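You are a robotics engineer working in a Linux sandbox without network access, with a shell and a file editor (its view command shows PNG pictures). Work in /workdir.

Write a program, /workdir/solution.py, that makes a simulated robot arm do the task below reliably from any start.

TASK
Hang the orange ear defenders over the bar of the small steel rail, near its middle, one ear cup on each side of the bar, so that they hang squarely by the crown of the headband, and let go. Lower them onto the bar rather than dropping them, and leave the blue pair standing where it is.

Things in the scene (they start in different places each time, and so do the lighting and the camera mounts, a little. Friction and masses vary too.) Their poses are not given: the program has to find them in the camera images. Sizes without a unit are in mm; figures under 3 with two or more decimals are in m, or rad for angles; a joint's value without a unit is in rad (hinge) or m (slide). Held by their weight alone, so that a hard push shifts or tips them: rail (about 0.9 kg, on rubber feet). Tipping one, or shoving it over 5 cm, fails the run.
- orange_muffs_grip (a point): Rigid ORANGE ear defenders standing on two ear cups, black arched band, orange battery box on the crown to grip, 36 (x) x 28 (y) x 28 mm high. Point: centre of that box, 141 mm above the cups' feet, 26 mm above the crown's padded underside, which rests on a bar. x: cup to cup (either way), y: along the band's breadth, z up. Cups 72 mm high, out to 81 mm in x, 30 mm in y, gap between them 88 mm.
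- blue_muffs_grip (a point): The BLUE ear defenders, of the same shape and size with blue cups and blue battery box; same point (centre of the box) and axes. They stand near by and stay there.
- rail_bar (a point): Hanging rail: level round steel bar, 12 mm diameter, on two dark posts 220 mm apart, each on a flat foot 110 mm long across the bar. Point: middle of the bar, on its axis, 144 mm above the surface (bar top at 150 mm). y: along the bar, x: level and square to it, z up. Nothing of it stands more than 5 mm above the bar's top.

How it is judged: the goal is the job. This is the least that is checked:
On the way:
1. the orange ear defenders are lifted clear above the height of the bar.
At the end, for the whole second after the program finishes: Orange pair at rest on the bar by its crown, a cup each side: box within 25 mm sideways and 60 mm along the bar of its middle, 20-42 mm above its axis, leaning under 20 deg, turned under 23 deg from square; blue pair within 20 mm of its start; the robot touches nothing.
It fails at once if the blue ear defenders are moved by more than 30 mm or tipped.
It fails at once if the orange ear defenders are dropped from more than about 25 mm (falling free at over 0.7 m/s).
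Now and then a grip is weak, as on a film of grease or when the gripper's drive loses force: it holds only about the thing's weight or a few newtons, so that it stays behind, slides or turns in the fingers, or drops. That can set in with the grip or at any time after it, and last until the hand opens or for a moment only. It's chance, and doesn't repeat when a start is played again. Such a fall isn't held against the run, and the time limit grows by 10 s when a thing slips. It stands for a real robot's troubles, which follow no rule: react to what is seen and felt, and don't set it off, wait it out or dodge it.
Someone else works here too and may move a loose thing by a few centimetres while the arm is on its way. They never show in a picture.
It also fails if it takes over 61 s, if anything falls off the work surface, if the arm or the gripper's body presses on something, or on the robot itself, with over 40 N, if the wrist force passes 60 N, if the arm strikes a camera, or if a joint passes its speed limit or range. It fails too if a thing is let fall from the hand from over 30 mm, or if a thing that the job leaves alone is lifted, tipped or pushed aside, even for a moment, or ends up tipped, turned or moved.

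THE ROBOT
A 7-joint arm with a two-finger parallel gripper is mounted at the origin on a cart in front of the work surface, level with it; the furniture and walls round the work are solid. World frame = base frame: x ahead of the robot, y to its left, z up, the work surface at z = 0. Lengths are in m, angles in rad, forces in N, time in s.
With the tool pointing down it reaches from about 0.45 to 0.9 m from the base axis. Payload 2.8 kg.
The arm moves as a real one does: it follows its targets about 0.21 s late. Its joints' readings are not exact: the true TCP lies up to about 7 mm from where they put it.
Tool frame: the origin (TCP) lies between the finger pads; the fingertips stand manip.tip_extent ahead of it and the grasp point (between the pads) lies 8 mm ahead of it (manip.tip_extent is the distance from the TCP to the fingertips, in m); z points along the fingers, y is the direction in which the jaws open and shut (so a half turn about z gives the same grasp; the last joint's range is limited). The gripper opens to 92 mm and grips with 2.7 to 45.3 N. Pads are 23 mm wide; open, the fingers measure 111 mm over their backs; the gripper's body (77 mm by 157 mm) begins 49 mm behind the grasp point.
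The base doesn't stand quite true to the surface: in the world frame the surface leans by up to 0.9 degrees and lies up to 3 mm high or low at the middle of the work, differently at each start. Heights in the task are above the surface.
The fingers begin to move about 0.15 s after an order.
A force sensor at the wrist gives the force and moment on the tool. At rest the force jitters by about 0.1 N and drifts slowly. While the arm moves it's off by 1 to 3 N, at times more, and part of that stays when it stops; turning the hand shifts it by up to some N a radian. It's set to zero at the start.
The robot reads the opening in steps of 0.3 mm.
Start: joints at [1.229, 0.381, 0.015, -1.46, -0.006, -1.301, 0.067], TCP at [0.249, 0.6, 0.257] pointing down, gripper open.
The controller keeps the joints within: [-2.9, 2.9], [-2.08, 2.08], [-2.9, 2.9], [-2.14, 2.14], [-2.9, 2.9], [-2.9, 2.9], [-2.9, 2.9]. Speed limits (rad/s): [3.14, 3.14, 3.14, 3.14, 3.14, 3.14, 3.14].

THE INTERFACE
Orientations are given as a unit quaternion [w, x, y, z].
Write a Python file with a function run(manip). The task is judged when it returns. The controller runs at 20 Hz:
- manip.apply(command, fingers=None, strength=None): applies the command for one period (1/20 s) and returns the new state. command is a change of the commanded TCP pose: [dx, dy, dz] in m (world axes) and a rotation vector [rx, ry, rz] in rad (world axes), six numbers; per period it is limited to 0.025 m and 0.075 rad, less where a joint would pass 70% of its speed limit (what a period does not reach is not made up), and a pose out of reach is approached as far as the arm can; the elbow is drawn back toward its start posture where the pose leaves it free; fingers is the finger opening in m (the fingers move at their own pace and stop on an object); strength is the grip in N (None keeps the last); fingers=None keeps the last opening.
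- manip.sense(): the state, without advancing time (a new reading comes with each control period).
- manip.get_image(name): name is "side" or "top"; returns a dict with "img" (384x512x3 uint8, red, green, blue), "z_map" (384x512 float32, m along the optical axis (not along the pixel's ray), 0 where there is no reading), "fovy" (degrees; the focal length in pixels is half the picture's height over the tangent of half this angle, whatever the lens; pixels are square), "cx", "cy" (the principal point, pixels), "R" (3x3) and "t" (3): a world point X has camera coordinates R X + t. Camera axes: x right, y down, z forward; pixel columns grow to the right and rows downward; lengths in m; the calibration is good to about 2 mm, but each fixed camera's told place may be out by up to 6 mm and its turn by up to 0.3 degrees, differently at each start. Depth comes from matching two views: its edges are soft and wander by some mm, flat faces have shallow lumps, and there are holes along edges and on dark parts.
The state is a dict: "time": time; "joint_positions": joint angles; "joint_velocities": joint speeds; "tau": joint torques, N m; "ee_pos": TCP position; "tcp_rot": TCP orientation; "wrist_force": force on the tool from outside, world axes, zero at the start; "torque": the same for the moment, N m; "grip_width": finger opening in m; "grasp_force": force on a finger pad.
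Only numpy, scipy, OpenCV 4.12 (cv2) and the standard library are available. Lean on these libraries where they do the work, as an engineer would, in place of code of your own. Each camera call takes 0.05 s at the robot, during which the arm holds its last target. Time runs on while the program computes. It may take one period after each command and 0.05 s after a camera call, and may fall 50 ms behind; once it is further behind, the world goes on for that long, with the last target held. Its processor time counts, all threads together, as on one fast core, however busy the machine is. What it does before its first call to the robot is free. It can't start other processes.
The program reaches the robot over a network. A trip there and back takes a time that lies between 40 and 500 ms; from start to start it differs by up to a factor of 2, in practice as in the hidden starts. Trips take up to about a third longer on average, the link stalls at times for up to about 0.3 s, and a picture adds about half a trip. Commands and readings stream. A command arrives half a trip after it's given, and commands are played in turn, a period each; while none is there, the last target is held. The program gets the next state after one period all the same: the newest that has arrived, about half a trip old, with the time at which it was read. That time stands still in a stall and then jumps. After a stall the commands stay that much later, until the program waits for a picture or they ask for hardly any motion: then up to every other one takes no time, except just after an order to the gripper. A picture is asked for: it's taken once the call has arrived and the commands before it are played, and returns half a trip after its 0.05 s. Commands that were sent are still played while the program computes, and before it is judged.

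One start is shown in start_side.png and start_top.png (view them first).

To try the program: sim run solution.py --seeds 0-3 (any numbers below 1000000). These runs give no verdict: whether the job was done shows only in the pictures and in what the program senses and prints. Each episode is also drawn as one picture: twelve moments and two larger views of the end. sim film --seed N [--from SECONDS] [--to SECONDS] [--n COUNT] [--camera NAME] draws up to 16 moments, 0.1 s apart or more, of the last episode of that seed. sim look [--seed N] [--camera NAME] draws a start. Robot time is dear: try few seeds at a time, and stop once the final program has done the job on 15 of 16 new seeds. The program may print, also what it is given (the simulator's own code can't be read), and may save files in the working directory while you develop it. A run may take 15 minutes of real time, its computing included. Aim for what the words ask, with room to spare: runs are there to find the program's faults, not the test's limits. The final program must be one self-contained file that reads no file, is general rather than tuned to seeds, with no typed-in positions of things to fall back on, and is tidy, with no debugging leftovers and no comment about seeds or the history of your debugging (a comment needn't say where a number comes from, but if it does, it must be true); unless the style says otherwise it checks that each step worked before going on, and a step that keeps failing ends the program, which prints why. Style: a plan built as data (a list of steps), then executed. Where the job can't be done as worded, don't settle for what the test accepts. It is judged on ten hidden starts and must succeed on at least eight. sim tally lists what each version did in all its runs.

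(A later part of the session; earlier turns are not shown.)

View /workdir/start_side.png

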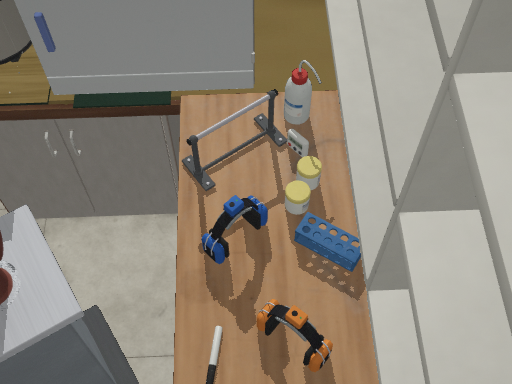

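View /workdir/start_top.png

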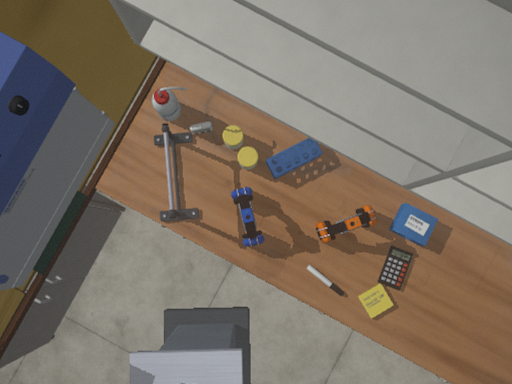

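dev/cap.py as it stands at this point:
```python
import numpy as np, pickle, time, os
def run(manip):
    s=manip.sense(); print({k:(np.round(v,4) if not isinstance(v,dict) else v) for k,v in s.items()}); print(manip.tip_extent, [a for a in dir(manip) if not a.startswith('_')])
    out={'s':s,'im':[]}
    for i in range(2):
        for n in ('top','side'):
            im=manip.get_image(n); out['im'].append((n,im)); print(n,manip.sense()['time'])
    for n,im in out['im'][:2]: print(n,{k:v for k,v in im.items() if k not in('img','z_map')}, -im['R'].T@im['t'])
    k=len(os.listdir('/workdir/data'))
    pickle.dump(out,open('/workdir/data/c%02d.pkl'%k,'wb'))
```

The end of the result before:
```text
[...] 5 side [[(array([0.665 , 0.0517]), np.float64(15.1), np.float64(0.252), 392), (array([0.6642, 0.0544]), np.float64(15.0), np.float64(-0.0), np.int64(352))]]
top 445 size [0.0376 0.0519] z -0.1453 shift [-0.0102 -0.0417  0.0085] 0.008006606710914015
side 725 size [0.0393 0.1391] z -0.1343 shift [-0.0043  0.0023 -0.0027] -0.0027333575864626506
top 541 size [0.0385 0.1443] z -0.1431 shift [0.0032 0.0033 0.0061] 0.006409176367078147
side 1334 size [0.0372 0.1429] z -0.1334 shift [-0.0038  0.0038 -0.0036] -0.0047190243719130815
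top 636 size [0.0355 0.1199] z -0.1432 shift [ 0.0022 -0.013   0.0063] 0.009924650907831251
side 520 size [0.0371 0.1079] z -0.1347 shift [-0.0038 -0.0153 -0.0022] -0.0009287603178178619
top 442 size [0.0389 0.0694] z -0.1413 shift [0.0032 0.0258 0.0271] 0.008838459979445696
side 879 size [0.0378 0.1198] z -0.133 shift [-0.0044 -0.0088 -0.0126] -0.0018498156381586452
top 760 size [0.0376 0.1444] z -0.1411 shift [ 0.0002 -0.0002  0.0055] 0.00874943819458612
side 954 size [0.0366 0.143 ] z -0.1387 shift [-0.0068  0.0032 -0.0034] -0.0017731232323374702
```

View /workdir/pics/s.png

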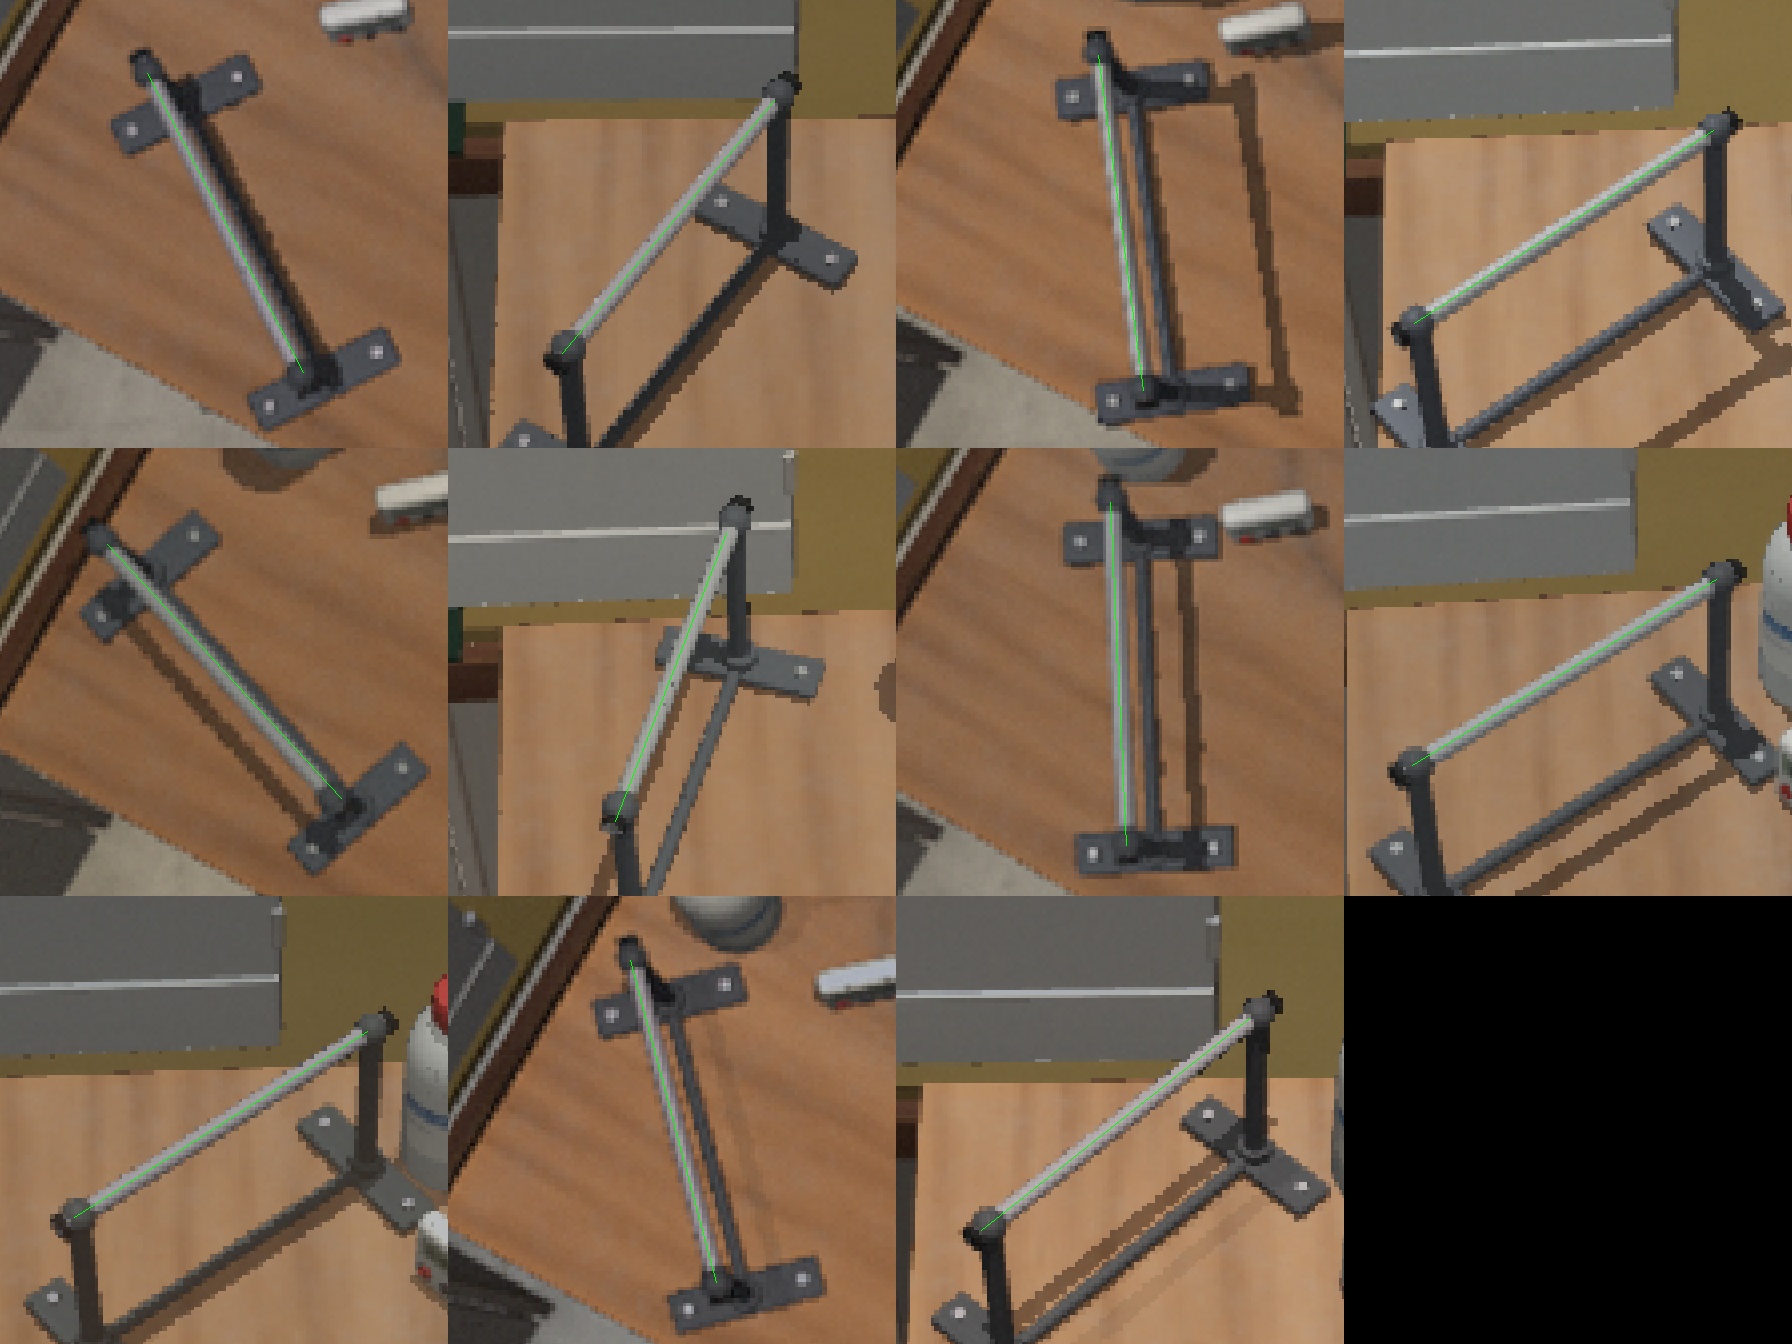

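```bash
cd /workdir; cat > solution.py <<'E'
"""Hang the orange ear defenders over the bar of the rail.

The scene is surveyed, a plan (a list of Steps) is built for what was seen and
then executed. Every step checks its result; when one fails, the hand is made
safe and the scene is surveyed and planned for anew.

Poses are 4x4 matrices in the base frame; units are m, rad, N and s.
"""
from collections import Counter
from itertools import product
from typing import Callable, NamedTuple

import cv2
import numpy as np
from scipy.cluster.vq import kmeans2
from scipy.ndimage import convolve1d, maximum_filter1d
from scipy.optimize import least_squares
from scipy.spatial import cKDTree
from scipy.spatial.transform import Rotation

# Ear defenders. Origin: centre of the box; x: cup to cup; z: up.
# Parts are rounded boxes: (centre, half sizes, corner radius).
ORANGE_PARTS = [((0, 0, 0), (.018, .014, .014), .002),
                ((.068, 0, -.105), (.011, .030, .036), .010),
                ((-.068, 0, -.105), (.011, .030, .036), .010)]
MUFFS_OUTLINE = [((0, 0, -.045), (.058, .018, .060), .010),
                 ((0, 0, -.105), (.082, .031, .036), .010)]
BOX_OVER_FEET = .141
BOX_OVER_BAR = .032

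# Rail. Origin: middle of the bar; y: along it; z: up.
BAR_HEIGHT = .144
BAR_LENGTH = .245
CARRY_HEIGHT = .185             # of the cups' feet: clears the rail and the blue pair

# Robot.
PERIOD = .05
SHOULDER, UPPER_ARM, FOREARM, WRIST_TO_TCP = .211, .488, .484, .276
GRASP_AHEAD = .008
PLATE_Z, PLATE_HALF = -.137, np.array([.0185, .072])    # pale back of the gripper
OPEN, GRIP_FORCE = .092, 40.
TALL = .22                      # whatever stands higher is furniture

MAX_FAILURES = 3


class StepFailed(Exception):
    """A step's check did not hold; the message says why."""


def require(condition, reason):
    if not condition:
        raise StepFailed(reason)


# ---------------------------------------------------------------- geometry

def pose(position=(0, 0, 0), rotation=np.eye(3)):
    out = np.eye(4)
    out[:3, :3], out[:3, 3] = rotation, position
    return out


def turn(axes, angles):
    return pose(rotation=Rotation.from_euler(axes, angles).as_matrix())


def raised(frame, height):
    return pose((0, 0, height)) @ frame


def inverse(frame):
    return np.linalg.inv(frame)


def to_local(frame, points):
    return (points - frame[:3, 3]) @ frame[:3, :3]


def to_world(frame, points):
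    return points @ frame[:3, :3].T + frame[:3, 3]


def distance(a, b):
    return np.linalg.norm(a[:3, 3] - b[:3, 3])


def angle(u, v):
    return np.arccos(np.clip(u @ v, -1, 1))


def part_distance(points, parts):
    """Signed distance from points to a union of rounded boxes."""
    each = []
    for centre, half, radius in parts:
        q = np.abs(points - centre) - half + radius
        outside = np.maximum(q, 0)
        each.append(np.sqrt(np.einsum("...i,...i", outside, outside)) - radius
                    + np.minimum(np.maximum(np.maximum(q[..., 0], q[..., 1]), q[..., 2]), 0))
    return np.min(each, axis=0)


def centre_within(values, half, prior):
    """Centre, nearest the prior, of a span of known size that may be partly hidden."""
    low, high = np.percentile(values, [1, 99], axis=0)
    slack = np.maximum(half - (high - low) / 2, 0)
    return np.clip(prior, (low + high) / 2 - slack, (low + high) / 2 + slack)


def to_polar(tool):
    """Tool pose as (radius, bearing, height, twist, tilt x, tilt y) about the base axis.

    A straight line in these coordinates goes round the base and never winds the wrist.
    """
    x, y, z = tool[:3, 3]
    bearing = np.arctan2(y, x)
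    rest = (turn("z", -bearing) @ tool @ turn("x", np.pi))[:3, :3]
    tilt = Rotation.align_vectors(rest[:, 2], [0, 0, 1])[0]
    twist = (tilt.inv() * Rotation.from_matrix(rest)).as_rotvec()[2]
    return np.r_[np.hypot(x, y), bearing, z, twist, tilt.as_rotvec()[:2]]


def from_polar(polar):
    radius, bearing, z, twist, tilt_x, tilt_y = polar
    tilt = pose(rotation=Rotation.from_rotvec([tilt_x, tilt_y, 0]).as_matrix())
    return turn("z", bearing) @ pose((radius, 0, z)) @ tilt @ turn("ZX", [twist, np.pi])


def polar_lengths(path, lever):
    """Length of each leg of a polar path, a turn counting as an arc at the given lever."""
    legs = np.diff(path, axis=0)
    legs[:, 1] *= (path[1:, 0] + path[:-1, 0]) / 2
    return np.maximum(np.linalg.norm(legs[:, :3], axis=1),
                      lever * np.linalg.norm(legs[:, 3:] * [1, 1.6, 1.6], axis=1))


def resample(path, spacing, lever=.2):
    along = np.r_[0, np.cumsum(polar_lengths(path, lever) + 1e-9)]
    at = np.linspace(0, along[-1], int(along[-1] / spacing) + 2)
    return np.column_stack([np.interp(at, along, column) for column in path.T])


# -------------------------------------------------------------- perception

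class View:
    """One picture as rays, points and heights over the bench, in the arm's coordinates."""

    def __init__(self, picture, offset):
        self.depth = picture["z_map"]
        rows, columns = self.depth.shape
        focal = rows / 2 / np.tan(np.radians(picture["fovy"]) / 2)
        v, u = np.mgrid[:rows, :columns]
        self.rays = np.dstack([(u - picture["cx"]) / focal, (v - picture["cy"]) / focal,
                               np.ones(u.shape)]) @ picture["R"]
        self.eye = -picture["R"].T @ picture["t"] - offset
        self.points = self.eye + self.rays * self.depth[..., None]
        self.valid = self.depth > 0
        self.hue, self.saturation, self.value = cv2.split(
            cv2.cvtColor(picture["img"], cv2.COLOR_RGB2HSV))

        level = self.valid & (np.abs(self.points[..., 2]) < .025)
        self.bench = self._fit_plane(self.points[level][::9])
        self.height = to_local(self.bench, self.points)[..., 2]
        wood = np.median(self.saturation[level])
        self.grey = self.saturation < .55 * wood
        self.orange = (self.valid & (self.height > .004) & (self.hue >= 8) & (self.hue <= 21)
                       & (self.saturation > wood + 40) & (self.value > 40))

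    @staticmethod
    def _fit_plane(points):
        terms = np.c_[points[:, :2], np.ones(len(points))]
        keep = np.ones(len(points), bool)
        for tolerance in (.012, .008, .006, .006):
            plane = np.linalg.lstsq(terms[keep], points[keep, 2], rcond=None)[0]
            keep = np.abs(terms @ plane - points[:, 2]) < tolerance
        return pose((0, 0, plane[2])) @ turn("xy", [plane[1], -plane[0]])

    def on_plane(self, mask, frame, z):
        """Where the masked pixels' rays meet the plane at height z of a frame (local x, y)."""
        eye, rays = to_local(frame, self.eye), self.rays[mask] @ frame[:3, :3]
        return eye[:2] + rays[:, :2] * ((z - eye[2]) / rays[:, 2:])

    def solid_points(self):
        """Points above the bench, without the smear along depth edges."""
        jump = cv2.morphologyEx(self.depth, cv2.MORPH_GRADIENT, np.ones((3, 3)))
        return self.points[self.valid & (jump < .04) & (self.height > .02)]

    def hand_offset(self, tool):
        """Where the gripper's pale plate is seen, less where the joints put it; or None."""
        local = to_local(tool, self.points)
        plate = (self.valid & self.grey & (np.abs(local[..., 2] - PLATE_Z) < .02)
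                 & (np.abs(local[..., :2]) < PLATE_HALF + .02).all(axis=-1))
        inner = cv2.erode(plate.astype(np.uint8), np.ones((5, 5))) > 0
        if inner.sum() < 60:
            return None
        z = np.median(local[inner][:, 2])
        xy = centre_within(self.on_plane(plate, tool, z), PLATE_HALF, np.zeros(2))
        return tool[:3, :3] @ np.r_[xy, z - PLATE_Z]

    def fit_muffs(self, guess, axes=np.eye(3), rounds=4):
        """Refine a pose of the orange pair, turning only about the given axes of its own.

        Every orange pixel's ray must meet an orange part, at about the depth read,
        so hidden parts do no harm. Returns the pose and the share of pixels explained.
        """
        near = np.zeros_like(self.orange)
        near[self.orange] = part_distance(to_local(guess, self.points[self.orange]),
                                          MUFFS_OUTLINE) < .07
        if near.sum() < 80:
            return guess, 0.
        thin = slice(None, None, 1 + near.sum() // 500)
        inner = (cv2.erode(near.astype(np.uint8), np.ones((3, 3))) > 0)[near][thin]
        points, rays = self.points[near][thin], self.rays[near][thin]
        samples = points[:, None] + rays[:, None] * np.arange(-.030, .031, .004)[:, None]

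        def nudge(x):
            return pose(x[:3], Rotation.from_rotvec(10 * x[3:] @ axes).as_matrix())

        def residuals(x, nearest, surface):
            gaps = part_distance(to_local(nudge(x), np.r_[nearest, surface]), ORANGE_PARTS)
            return np.r_[np.maximum(gaps[:len(nearest)] + .001, 0) / .0015,
                         gaps[len(nearest):] / .005, x / .02]

        for _ in range(rounds):
            local = to_local(guess, samples)
            nearest = local[np.arange(len(local)), part_distance(local, ORANGE_PARTS).argmin(1)]
            fit = least_squares(residuals, np.zeros(3 + len(axes)), loss="soft_l1", x_scale=.01,
                                max_nfev=5, args=(nearest, to_local(guess, points[inner])))
            guess = guess @ nudge(fit.x)
            if np.abs(fit.x).max() < .0004:
                break
        return guess, np.mean(fit.fun[:len(points)] < 2)

    def find_muffs(self):
        """Pose of the orange pair, however it lies, and the share of pixels explained."""
        points = self.points[self.orange & (self.height < TALL)]
        if len(points) < 80:
            return np.eye(4), 0.
        crowd = cKDTree(points).query_ball_point(points[::5], .16, return_length=True)
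        points = points[np.linalg.norm(points - points[::5][crowd.argmax()], axis=1) < .2]
        seeds = [np.median(points, axis=0)]
        for _ in range(3):
            gaps = cKDTree(seeds[1:] or seeds).query(points)[0]
            seeds.append(points[np.argsort(gaps)[int(.95 * len(gaps))]])
        blobs = kmeans2(points, np.array(seeds[1:]), minit="matrix")[0]
        model = np.array([centre for centre, _, _ in ORANGE_PARTS])
        fits = []
        for first in range(3):
            seen = np.roll(blobs, -first, axis=0)
            rotation = Rotation.align_vectors(seen - seen.mean(0), model - model.mean(0))[0]
            guess = pose(seen.mean(0) - rotation.apply(model.mean(0)), rotation.as_matrix())
            fits.append(self.fit_muffs(guess, rounds=2))
        return self.fit_muffs(max(fits, key=lambda fit: fit[1])[0])

    def find_bar(self, muffs, prior=None):
        """Pose of the bar: the longest thin grey line at its height; or None."""
        high = (self.valid & (self.height > .09)).astype(np.uint8)
        broad = cv2.dilate(cv2.morphologyEx(high, cv2.MORPH_OPEN, np.ones((10, 10))),
                           np.ones((3, 3))) > 0
        mask = self.valid & self.grey & ~broad & (self.height > .10) & (self.height < .165)
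        mask[mask] = part_distance(to_local(muffs, self.points[mask]), MUFFS_OUTLINE) > .01
        spots = self.on_plane(mask, self.bench, BAR_HEIGHT)
        if len(spots) < 100:
            return None
        best = spots[:0]
        for a, b in spots[np.random.default_rng(0).integers(len(spots), size=(300, 2))]:
            if .06 < np.linalg.norm(b - a) < BAR_LENGTH:
                x, y = (b - a) / np.linalg.norm(b - a)
                local = (spots - (a + b) / 2) @ [[y, x], [-x, y]]
                inliers = spots[(np.abs(local) < [.007, BAR_LENGTH / 2 + .01]).all(axis=1)]
                best = max(best, inliers, key=len)
        if len(best) < 100:
            return None

        def line_through(xy):
            dx, dy, x, y = cv2.fitLine(xy.astype(np.float32), cv2.DIST_HUBER, .005, 1e-4, 1e-3)[:, 0]
            return self.bench @ pose((x, y, BAR_HEIGHT)) @ turn("z", np.arctan2(-dx, dy))

        def centred(line):
            along = to_local(inverse(self.bench) @ line, np.c_[best, np.zeros(len(best))])[:, 1]
            expected = np.median(along) if prior is None else to_local(line, prior[:3, 3])[1]
            return line @ pose((0, centre_within(along, BAR_LENGTH / 2, expected), 0))

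        # Depth edges wander, so the line is finally laid through the bright steel's pixels.
        bar = centred(line_through(best))
        steel = (self.grey & (self.value > .55 * np.percentile(self.value[mask], 75))
                 & (cv2.dilate(mask.astype(np.uint8), np.ones((5, 5))) > 0))
        spots = self.on_plane(steel, self.bench, BAR_HEIGHT)
        for _ in range(3):
            inside = (np.abs(self.on_plane(steel, bar, 0)) < [.009, .095]).all(axis=1)
            if inside.sum() < 60:
                return None
            bar = centred(line_through(spots[inside]))
        return bar


# ------------------------------------------------------------------- robot

def hand_spheres():
    """Spheres (x, y, z, radius) in the tool frame that cover the open hand."""
    body = product((-.009, .009), np.linspace(-.066, .066, 7), np.linspace(-.054, -.125, 4), [.016])
    fingers = product([0], (-.048, .048), (.008, -.010, -.028), [.012])
    column = product([0], [0], np.linspace(-.15, -.25, 5), [.027])
    return np.array([*body, *fingers, *column, (-.04, 0, -.055, .02)])


HAND = hand_spheres()


def arm_posture(tool):
    """Spheres covering hand, wrist and forearm, and the wrist's joint angles, elbow up.

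    The angles are None for a pose that is not comfortably within reach.
    """
    wrist = tool[:3, 3] - WRIST_TO_TCP * tool[:3, 2]
    out, up = np.hypot(*wrist[:2]), wrist[2] - SHOULDER
    span = np.hypot(out, up)
    bend = np.arccos(min(span / (UPPER_ARM + FOREARM), 1))
    forearm = turn("ZY", [np.arctan2(wrist[1], wrist[0]), np.arctan2(out, up) + bend])
    joints = Rotation.from_matrix((inverse(forearm) @ tool @ turn("z", np.pi))[:3, :3]).as_euler("ZYZ")
    hinge = (forearm @ turn("z", joints[0]))[:3, 1]
    centres = [wrist + side * hinge for side in (0, .035, .065)]
    centres += [wrist + .04 * hinge - back * forearm[:3, 2] for back in np.arange(.05, .45, .05)]
    spheres = np.r_[np.c_[to_world(tool, HAND[:, :3]), HAND[:, 3]],
                    np.c_[centres, np.full(len(centres), .035)]]
    comfortable = (.49 < span < .94 and abs(joints[0]) < 2. and .4 < joints[1] < 2.4
                   and abs(joints[2]) < 2.6)
    return spheres, joints if comfortable else None


def clearance(tool, obstacles):
    spheres = arm_posture(tool)[0]
    gaps = obstacles.query(spheres[:, :3], distance_upper_bound=.1)[0]
    return min(np.min(gaps - spheres[:, 3]), .06)


class Robot:
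    """Smooth, watched motion and pictures over the delayed link."""

    def __init__(self, manip):
        self.manip = manip
        self.state = manip.sense()
        self.target = self.tool
        self.camera_offset = {"top": np.zeros(3), "side": np.zeros(3)}

    @property
    def tool(self):
        w, x, y, z = self.state["tcp_rot"]
        return pose(self.state["ee_pos"], Rotation.from_quat([x, y, z, w]).as_matrix())

    @property
    def force(self):
        return np.asarray(self.state["wrist_force"])

    def command(self, target, fingers=None, strength=None):
        spin = Rotation.from_matrix(target[:3, :3] @ self.target[:3, :3].T).as_rotvec()
        change = np.r_[target[:3, 3] - self.target[:3, 3], spin]
        self.state = self.manip.apply(change, fingers, strength)
        self.target = target

    def wait(self, seconds):
        for _ in range(round(seconds / PERIOD)):
            self.command(self.target)

    def follow(self, path, speed, watch=None):
        """Run along a polar path; brake and fail on a knock or when watch() objects."""
        ramp = np.hanning(9 if speed < .15 else 13)[1:-1]
        track = resample(np.array(path), speed * PERIOD, lever=speed / 1.1)
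        track = np.pad(track, ((len(ramp) // 2,) * 2, (0, 0)), mode="edge")
        track = convolve1d(track, ramp / ramp.sum(), axis=0, mode="nearest")
        resting = self.force
        for index, polar in enumerate(track):
            self.command(from_polar(polar))
            try:
                require(np.linalg.norm(self.force - resting) < 14, "the hand ran into something")
                if watch:
                    watch()
            except StepFailed:
                self.command(from_polar(track[max(index - 1, 0)]))
                raise

    def settle(self):
        """Wait for the arm to stand still, and take where it stands as the target."""
        self.wait(.3)
        earlier = self.state
        for _ in range(40):
            self.wait(PERIOD)
            if self.state["time"] - earlier["time"] > .12:
                if np.linalg.norm(self.state["ee_pos"] - earlier["ee_pos"]) < .0008:
                    break
                earlier = self.state
        miss, self.target = distance(self.tool, self.target), self.tool
        require(miss < .025, "the arm did not get to its target")

    def fingers(self, width):
        """Order an opening and wait until the fingers have stopped."""
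        self.command(self.target, width, GRIP_FORCE)
        self.wait(.6)
        earlier = self.state
        for _ in range(30):
            self.wait(PERIOD)
            if self.state["time"] - earlier["time"] > .12:
                if abs(self.state["grip_width"] - earlier["grip_width"]) < .001:
                    break
                earlier = self.state

    def look(self, camera, register=False):
        """Take a picture; with register, first align the camera on the hand seen in it."""
        picture = self.manip.get_image(camera)
        self.state = self.manip.sense()
        view = View(picture, self.camera_offset[camera])
        offset = view.hand_offset(self.tool) if register else None
        if offset is None:
            return view
        self.camera_offset[camera] = self.camera_offset[camera] + offset
        return View(picture, self.camera_offset[camera])


# --------------------------------------------------------------------- job

class Grasp(NamedTuple):
    tool: np.ndarray            # the tool's pose in the frame of the ear defenders
    width: float
    lean: float                 # from straight down onto the box


def box_grasps(leans):
    """Grasps of the box over either pair of its sides, leaning about the jaws' axis."""
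    for (heading, width), flip, lean in product(((0, .028), (np.pi / 2, .036)), (0, np.pi), leans):
        shallow = .004 * min(abs(lean) / .5, 1)     # keeps the pads' corners off the band
        yield Grasp(turn("ZXY", [heading + flip, np.pi, lean])
                    @ pose((0, 0, -GRASP_AHEAD - shallow)), width, abs(lean))


class Job:
    """What is known of the scene, and the actions that the steps of a plan call."""

    def __init__(self, manip):
        self.robot = Robot(manip)
        self.bench = self.muffs = self.bar = None   # poses
        self.furniture = self.clutter = None        # k-d trees of points
        self.inner_radius = None                    # the hand swings freely within it
        self.grasp = None                           # while holding: as last seen
        self.goal = None                            # where the pair is to be put down
        self.holding = False
        self.done = False

    # What the scene is like

    def height(self, frame):
        return to_local(self.bench, frame[:3, 3])[2]

    def lean(self, frame):
        return angle(frame[:3, 2], self.bench[:3, 2])

    def over_bar(self):
        x, y, z = to_local(self.bar, self.muffs[:3, 3])
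        return abs(x) < .045 and abs(y) < .11 and z > .015

    def hanging_fault(self):
        """What keeps the pair from hanging squarely at the middle of the bar; or None."""
        x, y, z = to_local(self.bar, self.muffs[:3, 3])
        skew = np.arcsin(abs(self.muffs[:3, 0] @ self.bar[:3, 1]))
        if abs(x) < .012 and abs(y) < .035 and abs(z - BOX_OVER_BAR) < .008 \
                and self.lean(self.muffs) < .17 and skew < .17:
            return None
        return (f"the box is {1e3 * x:.0f} mm beside, {1e3 * y:.0f} mm along and {1e3 * z:.0f} mm "
                f"above the bar's middle, leaning {np.degrees(self.lean(self.muffs)):.0f} deg, "
                f"turned {np.degrees(skew):.0f} deg")

    def held_at(self, muffs):
        return muffs @ self.grasp.tool

    def carry_level(self):
        """Height of the TCP at which both hand and load pass over the things on the bench."""
        return self.bar[2, 3] - BAR_HEIGHT + CARRY_HEIGHT + BOX_OVER_FEET + GRASP_AHEAD

    def check_hold(self):
        self.holding = self.robot.state["grip_width"] > self.grasp.width - .008
        require(self.holding, "the ear defenders slipped out of the fingers")

    # Moving

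    def move(self, *stops, speed=.3, margin=.02, settle=True):
        """Go through polar stops, drawn in toward the base wherever furniture is near."""
        path = resample(np.array([to_polar(self.robot.target), *stops]), .02)
        margin = min([margin] + [clearance(from_polar(p), self.furniture) for p in path[[0, -1]]])
        pull = np.zeros(len(path))
        for index, polar in enumerate(path):
            pull[index] = polar[0] - self.free_radius(polar, margin - .002)
        path[1:-1, 0] -= maximum_filter1d(pull, 2)[1:-1]
        self.robot.follow(path, speed, self.check_hold if self.holding else None)
        if settle:
            self.robot.settle()

    def free_radius(self, polar, margin):
        radius = polar[0]
        while radius > self.inner_radius:
            lack = margin - clearance(from_polar(np.r_[radius, polar[1:]]), self.furniture)
            if lack <= 0:
                break
            radius -= lack + .002
        return radius

    def clear_stop(self, tool, z=None, margin=.025):
        """The polar stop nearest a pose (put at height z) that keeps off the furniture."""
        polar = to_polar(tool)
        if z is not None:
            polar[2] = z
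        polar[0] = self.free_radius(polar, margin)
        return polar

    def lane(self, start, end):
        """A stop between two others that keeps the load over bare bench as far as can be."""
        ground = cKDTree(self.clutter.data[:, :2])

        def exposure(middle):
            path = resample(np.array([start, middle, end]), .02)
            track = path[:, :1] * np.c_[np.cos(path[:, 1]), np.sin(path[:, 1])]
            return np.sum(np.maximum(.09 - ground.query(track)[0], 0) + .01)

        return min(((start + end) / 2 - [shift, 0, 0, 0, 0, 0] for shift in np.arange(0, .09, .01)),
                   key=exposure)

    # Choosing

    def pose_cost(self, tool, obstacles):
        """How awkward a tool pose is; infinite when it can't be taken."""
        spheres, joints = arm_posture(tool)
        if joints is None or abs(to_polar(tool)[3]) > 2.6:
            return np.inf
        gap = min(clearance(tool, tree) for tree in obstacles)
        over_bench = np.min(to_local(self.bench, spheres[:, :3])[:, 2] - spheres[:, 3])
        if gap < .004 or over_bench < .001:
            return np.inf
        return 60 * max(.018 - gap, 0) + .03 * abs(joints[2]) ** 2

    def pick_cost(self, grasp):
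        return self.pose_cost(self.muffs @ grasp.tool, (self.furniture, self.clutter))

    def hanging_poses(self):
        return [self.bar @ pose((0, 0, BOX_OVER_BAR)) @ turn("z", flip) for flip in (0, np.pi)]

    def choose_for_hanging(self):
        """The least awkward grasp of the upright pair, and the way round to hang it."""
        options = []
        for grasp in box_grasps((0, -.25, .25, -.5, .5)):
            pick = self.pick_cost(grasp) + 1.5 * grasp.lean + 60 * (grasp.width - .028)
            for goal in self.hanging_poses() if np.isfinite(pick) else ():
                wind = to_polar(goal @ grasp.tool)[3] - to_polar(self.muffs @ grasp.tool)[3]
                if not self.over_bar() or abs(wind) < np.pi / 2:
                    place = self.pose_cost(goal @ grasp.tool, [self.furniture])
                    options.append((pick + place + .1 * abs(wind), grasp, goal))
        self.adopt(options, "no grasp of the box is clear of the surroundings")

    def choose_for_standing(self):
        """A grasp of the fallen pair, and a bare spot near by to stand it on."""
        picks = [(self.pick_cost(grasp) + abs(grasp.lean - .8), grasp)
                 for grasp in box_grasps([s * a for s in (-1, 1) for a in (.55, .8, 1.05, 1.3, 1.55)])
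                 if abs((self.muffs @ grasp.tool)[2, 1]) < .5 and (self.muffs @ grasp.tool)[2, 2] < -.3]
        picks = sorted((p for p in picks if np.isfinite(p[0])), key=lambda p: p[0])[:4]
        options = []
        for (pick, grasp), spot, heading in product(picks, self.bare_spots(),
                                                    np.linspace(0, 2 * np.pi, 12, endpoint=False)):
            goal = self.bench @ pose((*spot, BOX_OVER_FEET)) @ turn("z", heading)
            swing = to_polar(goal @ grasp.tool) - to_polar(self.muffs @ grasp.tool)
            options.append((pick + .2 * np.linalg.norm(swing[3:]) + 3 * distance(goal, self.muffs),
                            grasp, goal))
        checked = []
        for cost, grasp, goal in sorted(options, key=lambda option: option[0]):
            if checked and cost > min(option[0] for option in checked):
                break
            cost += self.pose_cost(goal @ grasp.tool, (self.furniture, self.clutter))
            if np.isfinite(cost):
                checked.append((cost, grasp, goal))
        self.adopt(checked, "the fallen ear defenders can't be reached to stand them up")

    def bare_spots(self):
        """A few spots on the bench, nearest the pair first, with room to stand it any way round."""
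        grid = np.mgrid[-.3:.3:.02, -.3:.3:.02].reshape(2, -1).T + self.muffs[:2, 3]
        ring = .08 * np.array([(np.cos(a), np.sin(a)) for a in np.arange(8) * np.pi / 4])
        things = cKDTree(np.r_[self.clutter.data, self.furniture.data][:, :2])
        fit = (things.query(grid)[0] > .105) & (self.surface.query(grid[:, None] + ring)[0] < .012).all(1)
        spots = []
        for spot in sorted(grid[fit], key=lambda spot: np.linalg.norm(spot - self.muffs[:2, 3])):
            if len(spots) < 4 and all(np.linalg.norm(spot - other) > .05 for other in spots):
                spots.append(spot)
        return spots

    def adopt(self, options, reason):
        options = [option for option in options if np.isfinite(option[0])]
        require(options, reason)
        _, self.grasp, self.goal = min(options, key=lambda option: option[0])

    # Actions

    def survey(self):
        views = [self.robot.look(camera) for camera in ("top", "side")]
        found = max((view.find_muffs() for view in views), key=lambda fit: fit[1])
        require(found[1] > .85, "the orange ear defenders are not to be seen")
        self.muffs, self.bench = found[0], views[1].bench
        bars = [view.find_bar(self.muffs, self.bar) for view in views]
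        self.bar = next((bar for bar in (bars[1], bars[0], self.bar) if bar is not None), None)
        require(self.bar is not None, "the rail is not to be seen")

        points = np.concatenate([view.solid_points() for view in views])
        points = points[np.unique(np.round(points / .008) @ [1, 1e3, 1e6], return_index=True)[1]]
        hand = cKDTree(arm_posture(self.robot.tool)[0][:, :3])
        points = points[(np.hypot(*points[:, :2].T) > .3)
                        & (hand.query(points, distance_upper_bound=.05)[0] > .045)
                        & (part_distance(to_local(self.muffs, points), MUFFS_OUTLINE) > .018)]
        self.clutter = cKDTree(points[points[:, 2] < TALL])
        if self.furniture is None:
            self.furniture = cKDTree(points[points[:, 2] >= TALL])
            self.inner_radius = np.percentile(np.hypot(*self.furniture.data[:, :2].T), .1) - .12
            top = views[0]
            self.surface = cKDTree(top.points[top.valid & (np.abs(top.height) < .008)][::5, :2])

    def approach(self):
        """Bring the open hand to a stand-off from the grasp."""
        here = to_polar(self.robot.target)
        hover = self.clear_stop(self.held_at(self.muffs) @ pose((0, 0, -.085)))
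        level = max(hover[2], self.carry_level() - .06)
        above = self.clear_stop(from_polar(hover), level)
        stops = [above, hover]
        if abs(hover[1] - here[1]) > 1:
            inside = np.r_[self.inner_radius, here[1], level, here[3:]]
            past = inside + .6 * (above - inside) * [0, 1, 1, 1, 1, 1]
            stops = [inside, past] + stops
        self.move(*stops, speed=.4)

    def track_muffs(self, register=False):
        """Update the pose of the free pair from a fresh picture; returns how far it had moved."""
        axes = np.eye(3) if self.over_bar() else self.muffs[2:3, :3]
        for camera in ("side", "top"):
            seen, score = self.robot.look(camera, register).fit_muffs(self.muffs, axes, rounds=7)
            if score > .9:
                moved, self.muffs = distance(seen, self.muffs), seen
                return moved
        raise StepFailed("the ear defenders are not where they were")

    def aim(self):
        """Sight hand and box in one picture, following the box if it has been moved."""
        require(self.track_muffs(register=True) < .02, "the ear defenders have been moved")
        require(np.isfinite(self.pick_cost(self.grasp)), "the grasp is no longer clear")

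    def reach(self):
        tool = self.held_at(self.muffs)
        self.move(self.clear_stop(tool @ pose((0, 0, -.04)), margin=.015), to_polar(tool), speed=.12)
        self.track_muffs()
        require(distance(self.held_at(self.muffs), self.robot.tool) < .01,
                "the box is not between the fingers")

    def grip(self):
        self.robot.fingers(0.)
        width, force = self.robot.state["grip_width"], self.robot.state["grasp_force"]
        require(abs(width - self.grasp.width) < .005, f"the fingers closed to {1e3 * width:.0f} mm")
        require(force > GRIP_FORCE / 2, f"the grip is only {force:.0f} N")
        self.holding = True

    def see_hold(self):
        """Measure how the pair sits in the fingers; returns the picture."""
        view = self.robot.look("side")
        self.check_hold()
        seen, score = view.fit_muffs(self.robot.tool @ inverse(self.grasp.tool),
                                     self.grasp.tool[:3, 1][None], rounds=6)
        require(score > .85, "the ear defenders are not seen in the hand")
        self.muffs = seen
        self.grasp = self.grasp._replace(tool=inverse(seen) @ self.robot.tool)
        return view

    def lift(self):
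        """Raise the pair a little and see that it has come along."""
        before = self.grasp.tool
        self.move(self.clear_stop(raised(self.robot.target, .025), margin=.012), speed=.08)
        self.see_hold()
        require(distance(before, self.grasp.tool) < .01, "the box slid in the fingers")

    def carry(self):
        start = self.clear_stop(self.robot.target, self.carry_level())
        end = to_polar(self.held_at(self.goal))
        end[2] = start[2]
        self.move(start, self.lane(start, end), end, speed=.25)

    def update_goal(self, view):
        """Find the bar anew and keep the goal on it; returns how far the goal moved sideways."""
        bar = view.find_bar(self.muffs, self.bar)
        require(bar is not None, "the bar is not to be seen")
        self.bar, self.bench, before = bar, view.bench, self.goal
        self.goal = max(self.hanging_poses(), key=lambda goal: goal[:3, 0] @ before[:3, 0])
        return distance(before, self.goal)

    def line_up(self):
        """With the cups still above the bar, centre the pair over it."""
        for _ in range(3):
            moved = self.update_goal(self.see_hold())
            if moved < .015:
                return
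            self.move(self.clear_stop(self.held_at(self.goal), self.robot.target[2, 3]), speed=.15)
        raise StepFailed("the bar keeps moving")

    def straddle(self):
        """Lower the cups on either side of the bar and trim the crown to just over it."""
        stop = to_polar(raised(self.held_at(self.goal), .016))
        self.move(np.r_[stop[:2], self.robot.target[2, 3] - .005, stop[3:]], stop, speed=.14)
        view = self.see_hold()
        bar = view.find_bar(self.muffs, self.bar)
        if bar is not None and abs(to_local(bar, self.goal[:3, 3])[0]) > .008:
            self.update_goal(view)

    def touch_down(self):
        """Creep down until the wrist feels the weight being taken."""
        robot, seat = self.robot, self.held_at(self.goal)
        self.move(to_polar(raised(seat, .006)), speed=.04)
        resting, start, felt = robot.force[2], robot.target, 0
        for drop in np.arange(0, .018, .0004):
            robot.command(raised(start, -drop))
            self.check_hold()
            felt = felt + 1 if robot.force[2] - resting > 2.5 else 0
            if felt == 2:
                robot.command(raised(start, robot.tool[2, 3] - start[2, 3]))
                return
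        self.see_hold()
        require(self.muffs[2, 3] - self.goal[2, 3] < .005, "the ear defenders met no support")

    def release(self):
        self.holding = False
        self.robot.fingers(OPEN)
        require(self.robot.state["grip_width"] > .08, "the fingers did not open")
        self.muffs = self.goal

    def back_off(self):
        """Withdraw the open hand, up and toward the base, out of the cameras' way."""
        tool = self.robot.target
        away = self.clear_stop(tool @ pose((0, 0, -.06)))
        above = self.clear_stop(from_polar(away), max(away[2], self.carry_level() - .05))
        self.move(away, above, np.r_[self.inner_radius, above[1:3], above[3], 0, 0], speed=.3)

    def inspect(self):
        """See that the pair hangs squarely, and wait for any swing to die down."""
        still = 0
        for _ in range(12):
            before, view = self.muffs, self.robot.look("side")
            self.muffs, score = view.fit_muffs(before)
            require(score > .85, "the ear defenders are not seen on the bar")
            still = still + 1 if angle(before[:3, 2], self.muffs[:3, 2]) < .025 else 0
            if still == 2:
                break
        fault = self.hanging_fault()
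        require(fault is None, fault)
        self.done = True

    def stand_up(self):
        """Turn the fallen pair upright in the air and bring it over its spot."""
        level = self.carry_level()
        self.move(self.clear_stop(self.robot.target, level - .1),
                  self.clear_stop(self.held_at(self.goal), level - .05), speed=.2)
        self.see_hold()
        seat = self.held_at(self.goal)
        self.move(self.clear_stop(seat, level - .07), to_polar(raised(seat, .015)), speed=.15)
        self.see_hold()

    def put_down(self):
        """If the pair is still in the hand, lower it onto whatever is below; then open."""
        if self.holding and self.robot.state["grip_width"] > self.grasp.width - .008:
            muffs = self.robot.target @ inverse(self.grasp.tool)
            corners = np.array([np.add(centre, np.multiply(half, signs))
                                for centre, half, _ in ORANGE_PARTS
                                for signs in product((-1, 1), repeat=3)])
            drop = to_local(self.bench, to_world(muffs, corners))[:, 2].min()
            if self.over_bar():
                drop = self.height(muffs) - BAR_HEIGHT - BOX_OVER_BAR
            self.goal = raised(muffs, -drop)
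            self.move(to_polar(raised(self.robot.target, min(.012 - drop, 0))), speed=.12)
            self.touch_down()
        self.holding = False
        self.robot.fingers(OPEN)


# -------------------------------------------------------------------- plan

class Step(NamedTuple):
    name: str
    action: Callable[[Job], None]


SURVEY = [Step("survey", Job.survey)]
RECOVER = [Step("put down", Job.put_down), Step("back off", Job.back_off)]
PICK = [Step("approach", Job.approach), Step("aim", Job.aim), Step("reach", Job.reach),
        Step("grip", Job.grip), Step("lift", Job.lift)]
CARRY = [Step("carry", Job.carry), Step("line up", Job.line_up), Step("straddle", Job.straddle)]
PLACE = [Step("touch down", Job.touch_down), Step("release", Job.release),
         Step("back off", Job.back_off)]
INSPECT = [Step("inspect", Job.inspect)]


def make_plan(job):
    """The steps that lead on from the scene as last surveyed."""
    if job.over_bar():
        if job.hanging_fault() is None:
            return INSPECT
        return [Step("choose a grasp", Job.choose_for_hanging), *PICK, *PLACE, *INSPECT]
    if job.lean(job.muffs) < .35:
        return [Step("choose a grasp", Job.choose_for_hanging), *PICK, *CARRY, *PLACE, *INSPECT]
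    return [Step("choose a grasp", Job.choose_for_standing), *PICK,
            Step("stand up", Job.stand_up), *PLACE]


def execute(job, steps, failures):
    """Run steps in turn; returns whether all of them worked."""
    for step in steps:
        try:
            step.action(job)
        except StepFailed as reason:
            failures[step.name] += 1
            print(f"{job.robot.state['time']:.1f} s: '{step.name}' failed: {reason}")
            return False
    return True


def run(manip):
    job, failures = Job(manip), Counter()
    while not job.done:
        worked = execute(job, SURVEY, failures) and execute(job, make_plan(job), failures)
        while not worked and job.grasp and max(failures.values()) <= MAX_FAILURES:
            worked = execute(job, RECOVER, failures)
        for name, count in failures.items():
            if count >= MAX_FAILURES:
                print(f"Giving up: '{name}' failed {count} times.")
                return
    print(f"{job.robot.state['time']:.1f} s: the orange ear defenders hang on the bar.")
E
cat > dev/off.py <<'E'
import sys,pickle,time,numpy as np
sys.path.insert(0,'/workdir')
import solution as S
from scipy.spatial.transform import Rotation as Ro
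np.set_printoptions(precision=3,suppress=True,linewidth=200)
class Fake:
    def __init__(s,d): s.d=d; s.s=dict(d['s']); s.n=0; s.log=[]
    def sense(s): return s.s
    def get_image(s,n): return dict(s.d['im'][:2])[n]
    def apply(s,c,f=None,st=None):
        assert np.linalg.norm(c[:3])<.025 and np.linalg.norm(c[3:])<.075,c
        s.s=dict(s.s); s.s['ee_pos']=s.s['ee_pos']+c[:3]; s.s['time']+=.05
        s.s['tcp_rot']=(Ro.from_rotvec(c[3:])*Ro.from_quat(s.s['tcp_rot'],scalar_first=True)).as_quat(scalar_first=True); s.log.append(s.s); return s.s
def show(T): return '%s %s'%(T[:3,3],Ro.from_matrix(T[:3,:3]).as_euler('ZYX',degrees=True).round(1))
if __name__=='__main__':
  for k in range(6):
    f=Fake(pickle.load(open('data/c%02d.pkl'%k,'rb'))); j=S.Job(f)
    t=time.process_time(); j.survey(); t1=time.process_time(); j.choose_for_hanging(); t2=time.process_time(); j.approach(); t3=time.process_time()
    print(k,show(j.muffs),show(j.bar),'inner %.3f'%j.inner_radius,j.furniture.n,j.clutter.n,'cpu %.2f %.2f %.2f'%(t1-t,t2-t1,t3-t2),'T',round(f.s['time'],2))
    T=j.held_at(j.muffs); print('   ',j.grasp[1:],S.to_polar(T),S.to_polar(j.held_at(j.goal)),'clear',S.clearance(T,j.furniture),S.arm_posture(T)[1],'hover',S.to_polar(j.robot.target))
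    cl=[S.clearance(S.pose(s['ee_pos'],Ro.from_quat(s['tcp_rot'],scalar_first=True).as_matrix()),j.furniture) for s in f.log]; print('   ',np.array(cl[::6]))
E
OMP_NUM_THREADS=1 OPENBLAS_NUM_THREADS=1 python3 dev/off.py
```

```text
0 [ 0.523 -0.455  0.136] [107.2  -0.4  -1.6] [0.624 0.019 0.14 ] [-64.1  -0.5   0.8] inner 0.459 9664 6926 cpu 0.82 0.17 0.11 T 4.1
    (0.028, 0) [ 0.693 -0.717  0.144 -0.553  0.028 -0.009] [ 0.624  0.03   0.18  -1.149 -0.002 -0.015] clear 0.054735264885594465 [0.031 1.121 0.529] hover [ 0.681 -0.72   0.229 -0.55   0.028 -0.009]
    [0.06  0.06  0.06  0.06  0.06  0.06  0.06  0.06  0.06  0.06  0.06  0.028 0.027 0.027]
1 [ 0.494 -0.415  0.168] [-85.2   0.    0.3] [0.639 0.033 0.149] [-83.3   0.8   0.5] inner 0.462 10468 6764 cpu 0.48 0.20 0.08 T 3.95
    (0.028, 0) [ 0.645 -0.699  0.176 -0.789  0.004 -0.004] [ 0.64   0.05   0.189 -1.505  0.014 -0.009] clear 0.06 [0.005 1.139 0.785] hover [ 0.645 -0.699  0.261 -0.788  0.004 -0.004]
    [0.06  0.06  0.06  0.06  0.06  0.06  0.06  0.06  0.06  0.06  0.06  0.055 0.055 0.055]
2 [ 0.506 -0.452  0.139] [-41.8   0.5  -0.7] [0.645 0.053 0.135] [-49.1   0.5  -0.7] inner 0.467 8960 6404 cpu 0.45 0.13 0.08 T 4.1
    (0.028, 0) [ 0.679 -0.729  0.147  0.001 -0.013  0.009] [ 0.648  0.082  0.175 -0.939 -0.     0.015] clear 0.06 [-0.014  1.134  0.01 ] hover [ 0.679 -0.728  0.232 -0.001 -0.013  0.009]
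    [0.06  0.06  0.06  0.06  0.06  0.06  0.06  0.06  0.06  0.06  0.06  0.058 0.054 0.054]
3 [ 0.511 -0.4    0.147] [-4.5 -0.1  0.5] [0.653 0.029 0.144] [-86.4   0.8  -0.1] inner 0.462 10586 6407 cpu 0.43 0.13 0.07 T 3.95
    (0.028, 0) [ 0.649 -0.665  0.155  0.587  0.008  0.004] [0.654 0.043 0.184 1.59  0.013 0.003] clear 0.06 [ 0.009  1.113 -0.594] hover [ 0.649 -0.666  0.24   0.588  0.008  0.004]
    [0.06 0.06 0.06 0.06 0.06 0.06 0.06 0.06 0.06 0.06 0.06 0.06 0.06 0.06]
4 [ 0.527 -0.426  0.157] [-70.9  -0.1  -0.1] [0.672 0.04  0.142] [-83.7   0.2  -0.6] inner 0.462 9588 6114 cpu 0.53 0.16 0.08 T 4.0
    (0.028, 0) [ 0.678 -0.68   0.165 -0.558 -0.003  0.   ] [ 0.673  0.059  0.182 -1.52   0.002  0.01 ] clear 0.06 [-0.003  1.155  0.56 ] hover [ 0.675 -0.679  0.25  -0.558 -0.003  0.   ]
    [0.06  0.06  0.06  0.06  0.06  0.06  0.06  0.06  0.06  0.06  0.057 0.027 0.027 0.027]
5 [ 0.465 -0.221  0.16 ] [93.1  0.1  0.5] [0.66  0.053 0.149] [-75.4   0.8   0.2] inner 0.457 10094 6434 cpu 0.46 0.12 0.07 T 3.5
    (0.028, 0) [ 0.515 -0.444  0.168 -1.073 -0.006  0.007] [ 0.662  0.08   0.189 -1.395  0.014 -0.001] clear 0.06 [-0.007  1.053  1.079] hover [ 0.516 -0.443  0.253 -1.073 -0.006  0.007]
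    [0.06 0.06 0.06 0.06 0.06 0.06 0.06 0.06 0.06 0.06 0.06 0.06]
```

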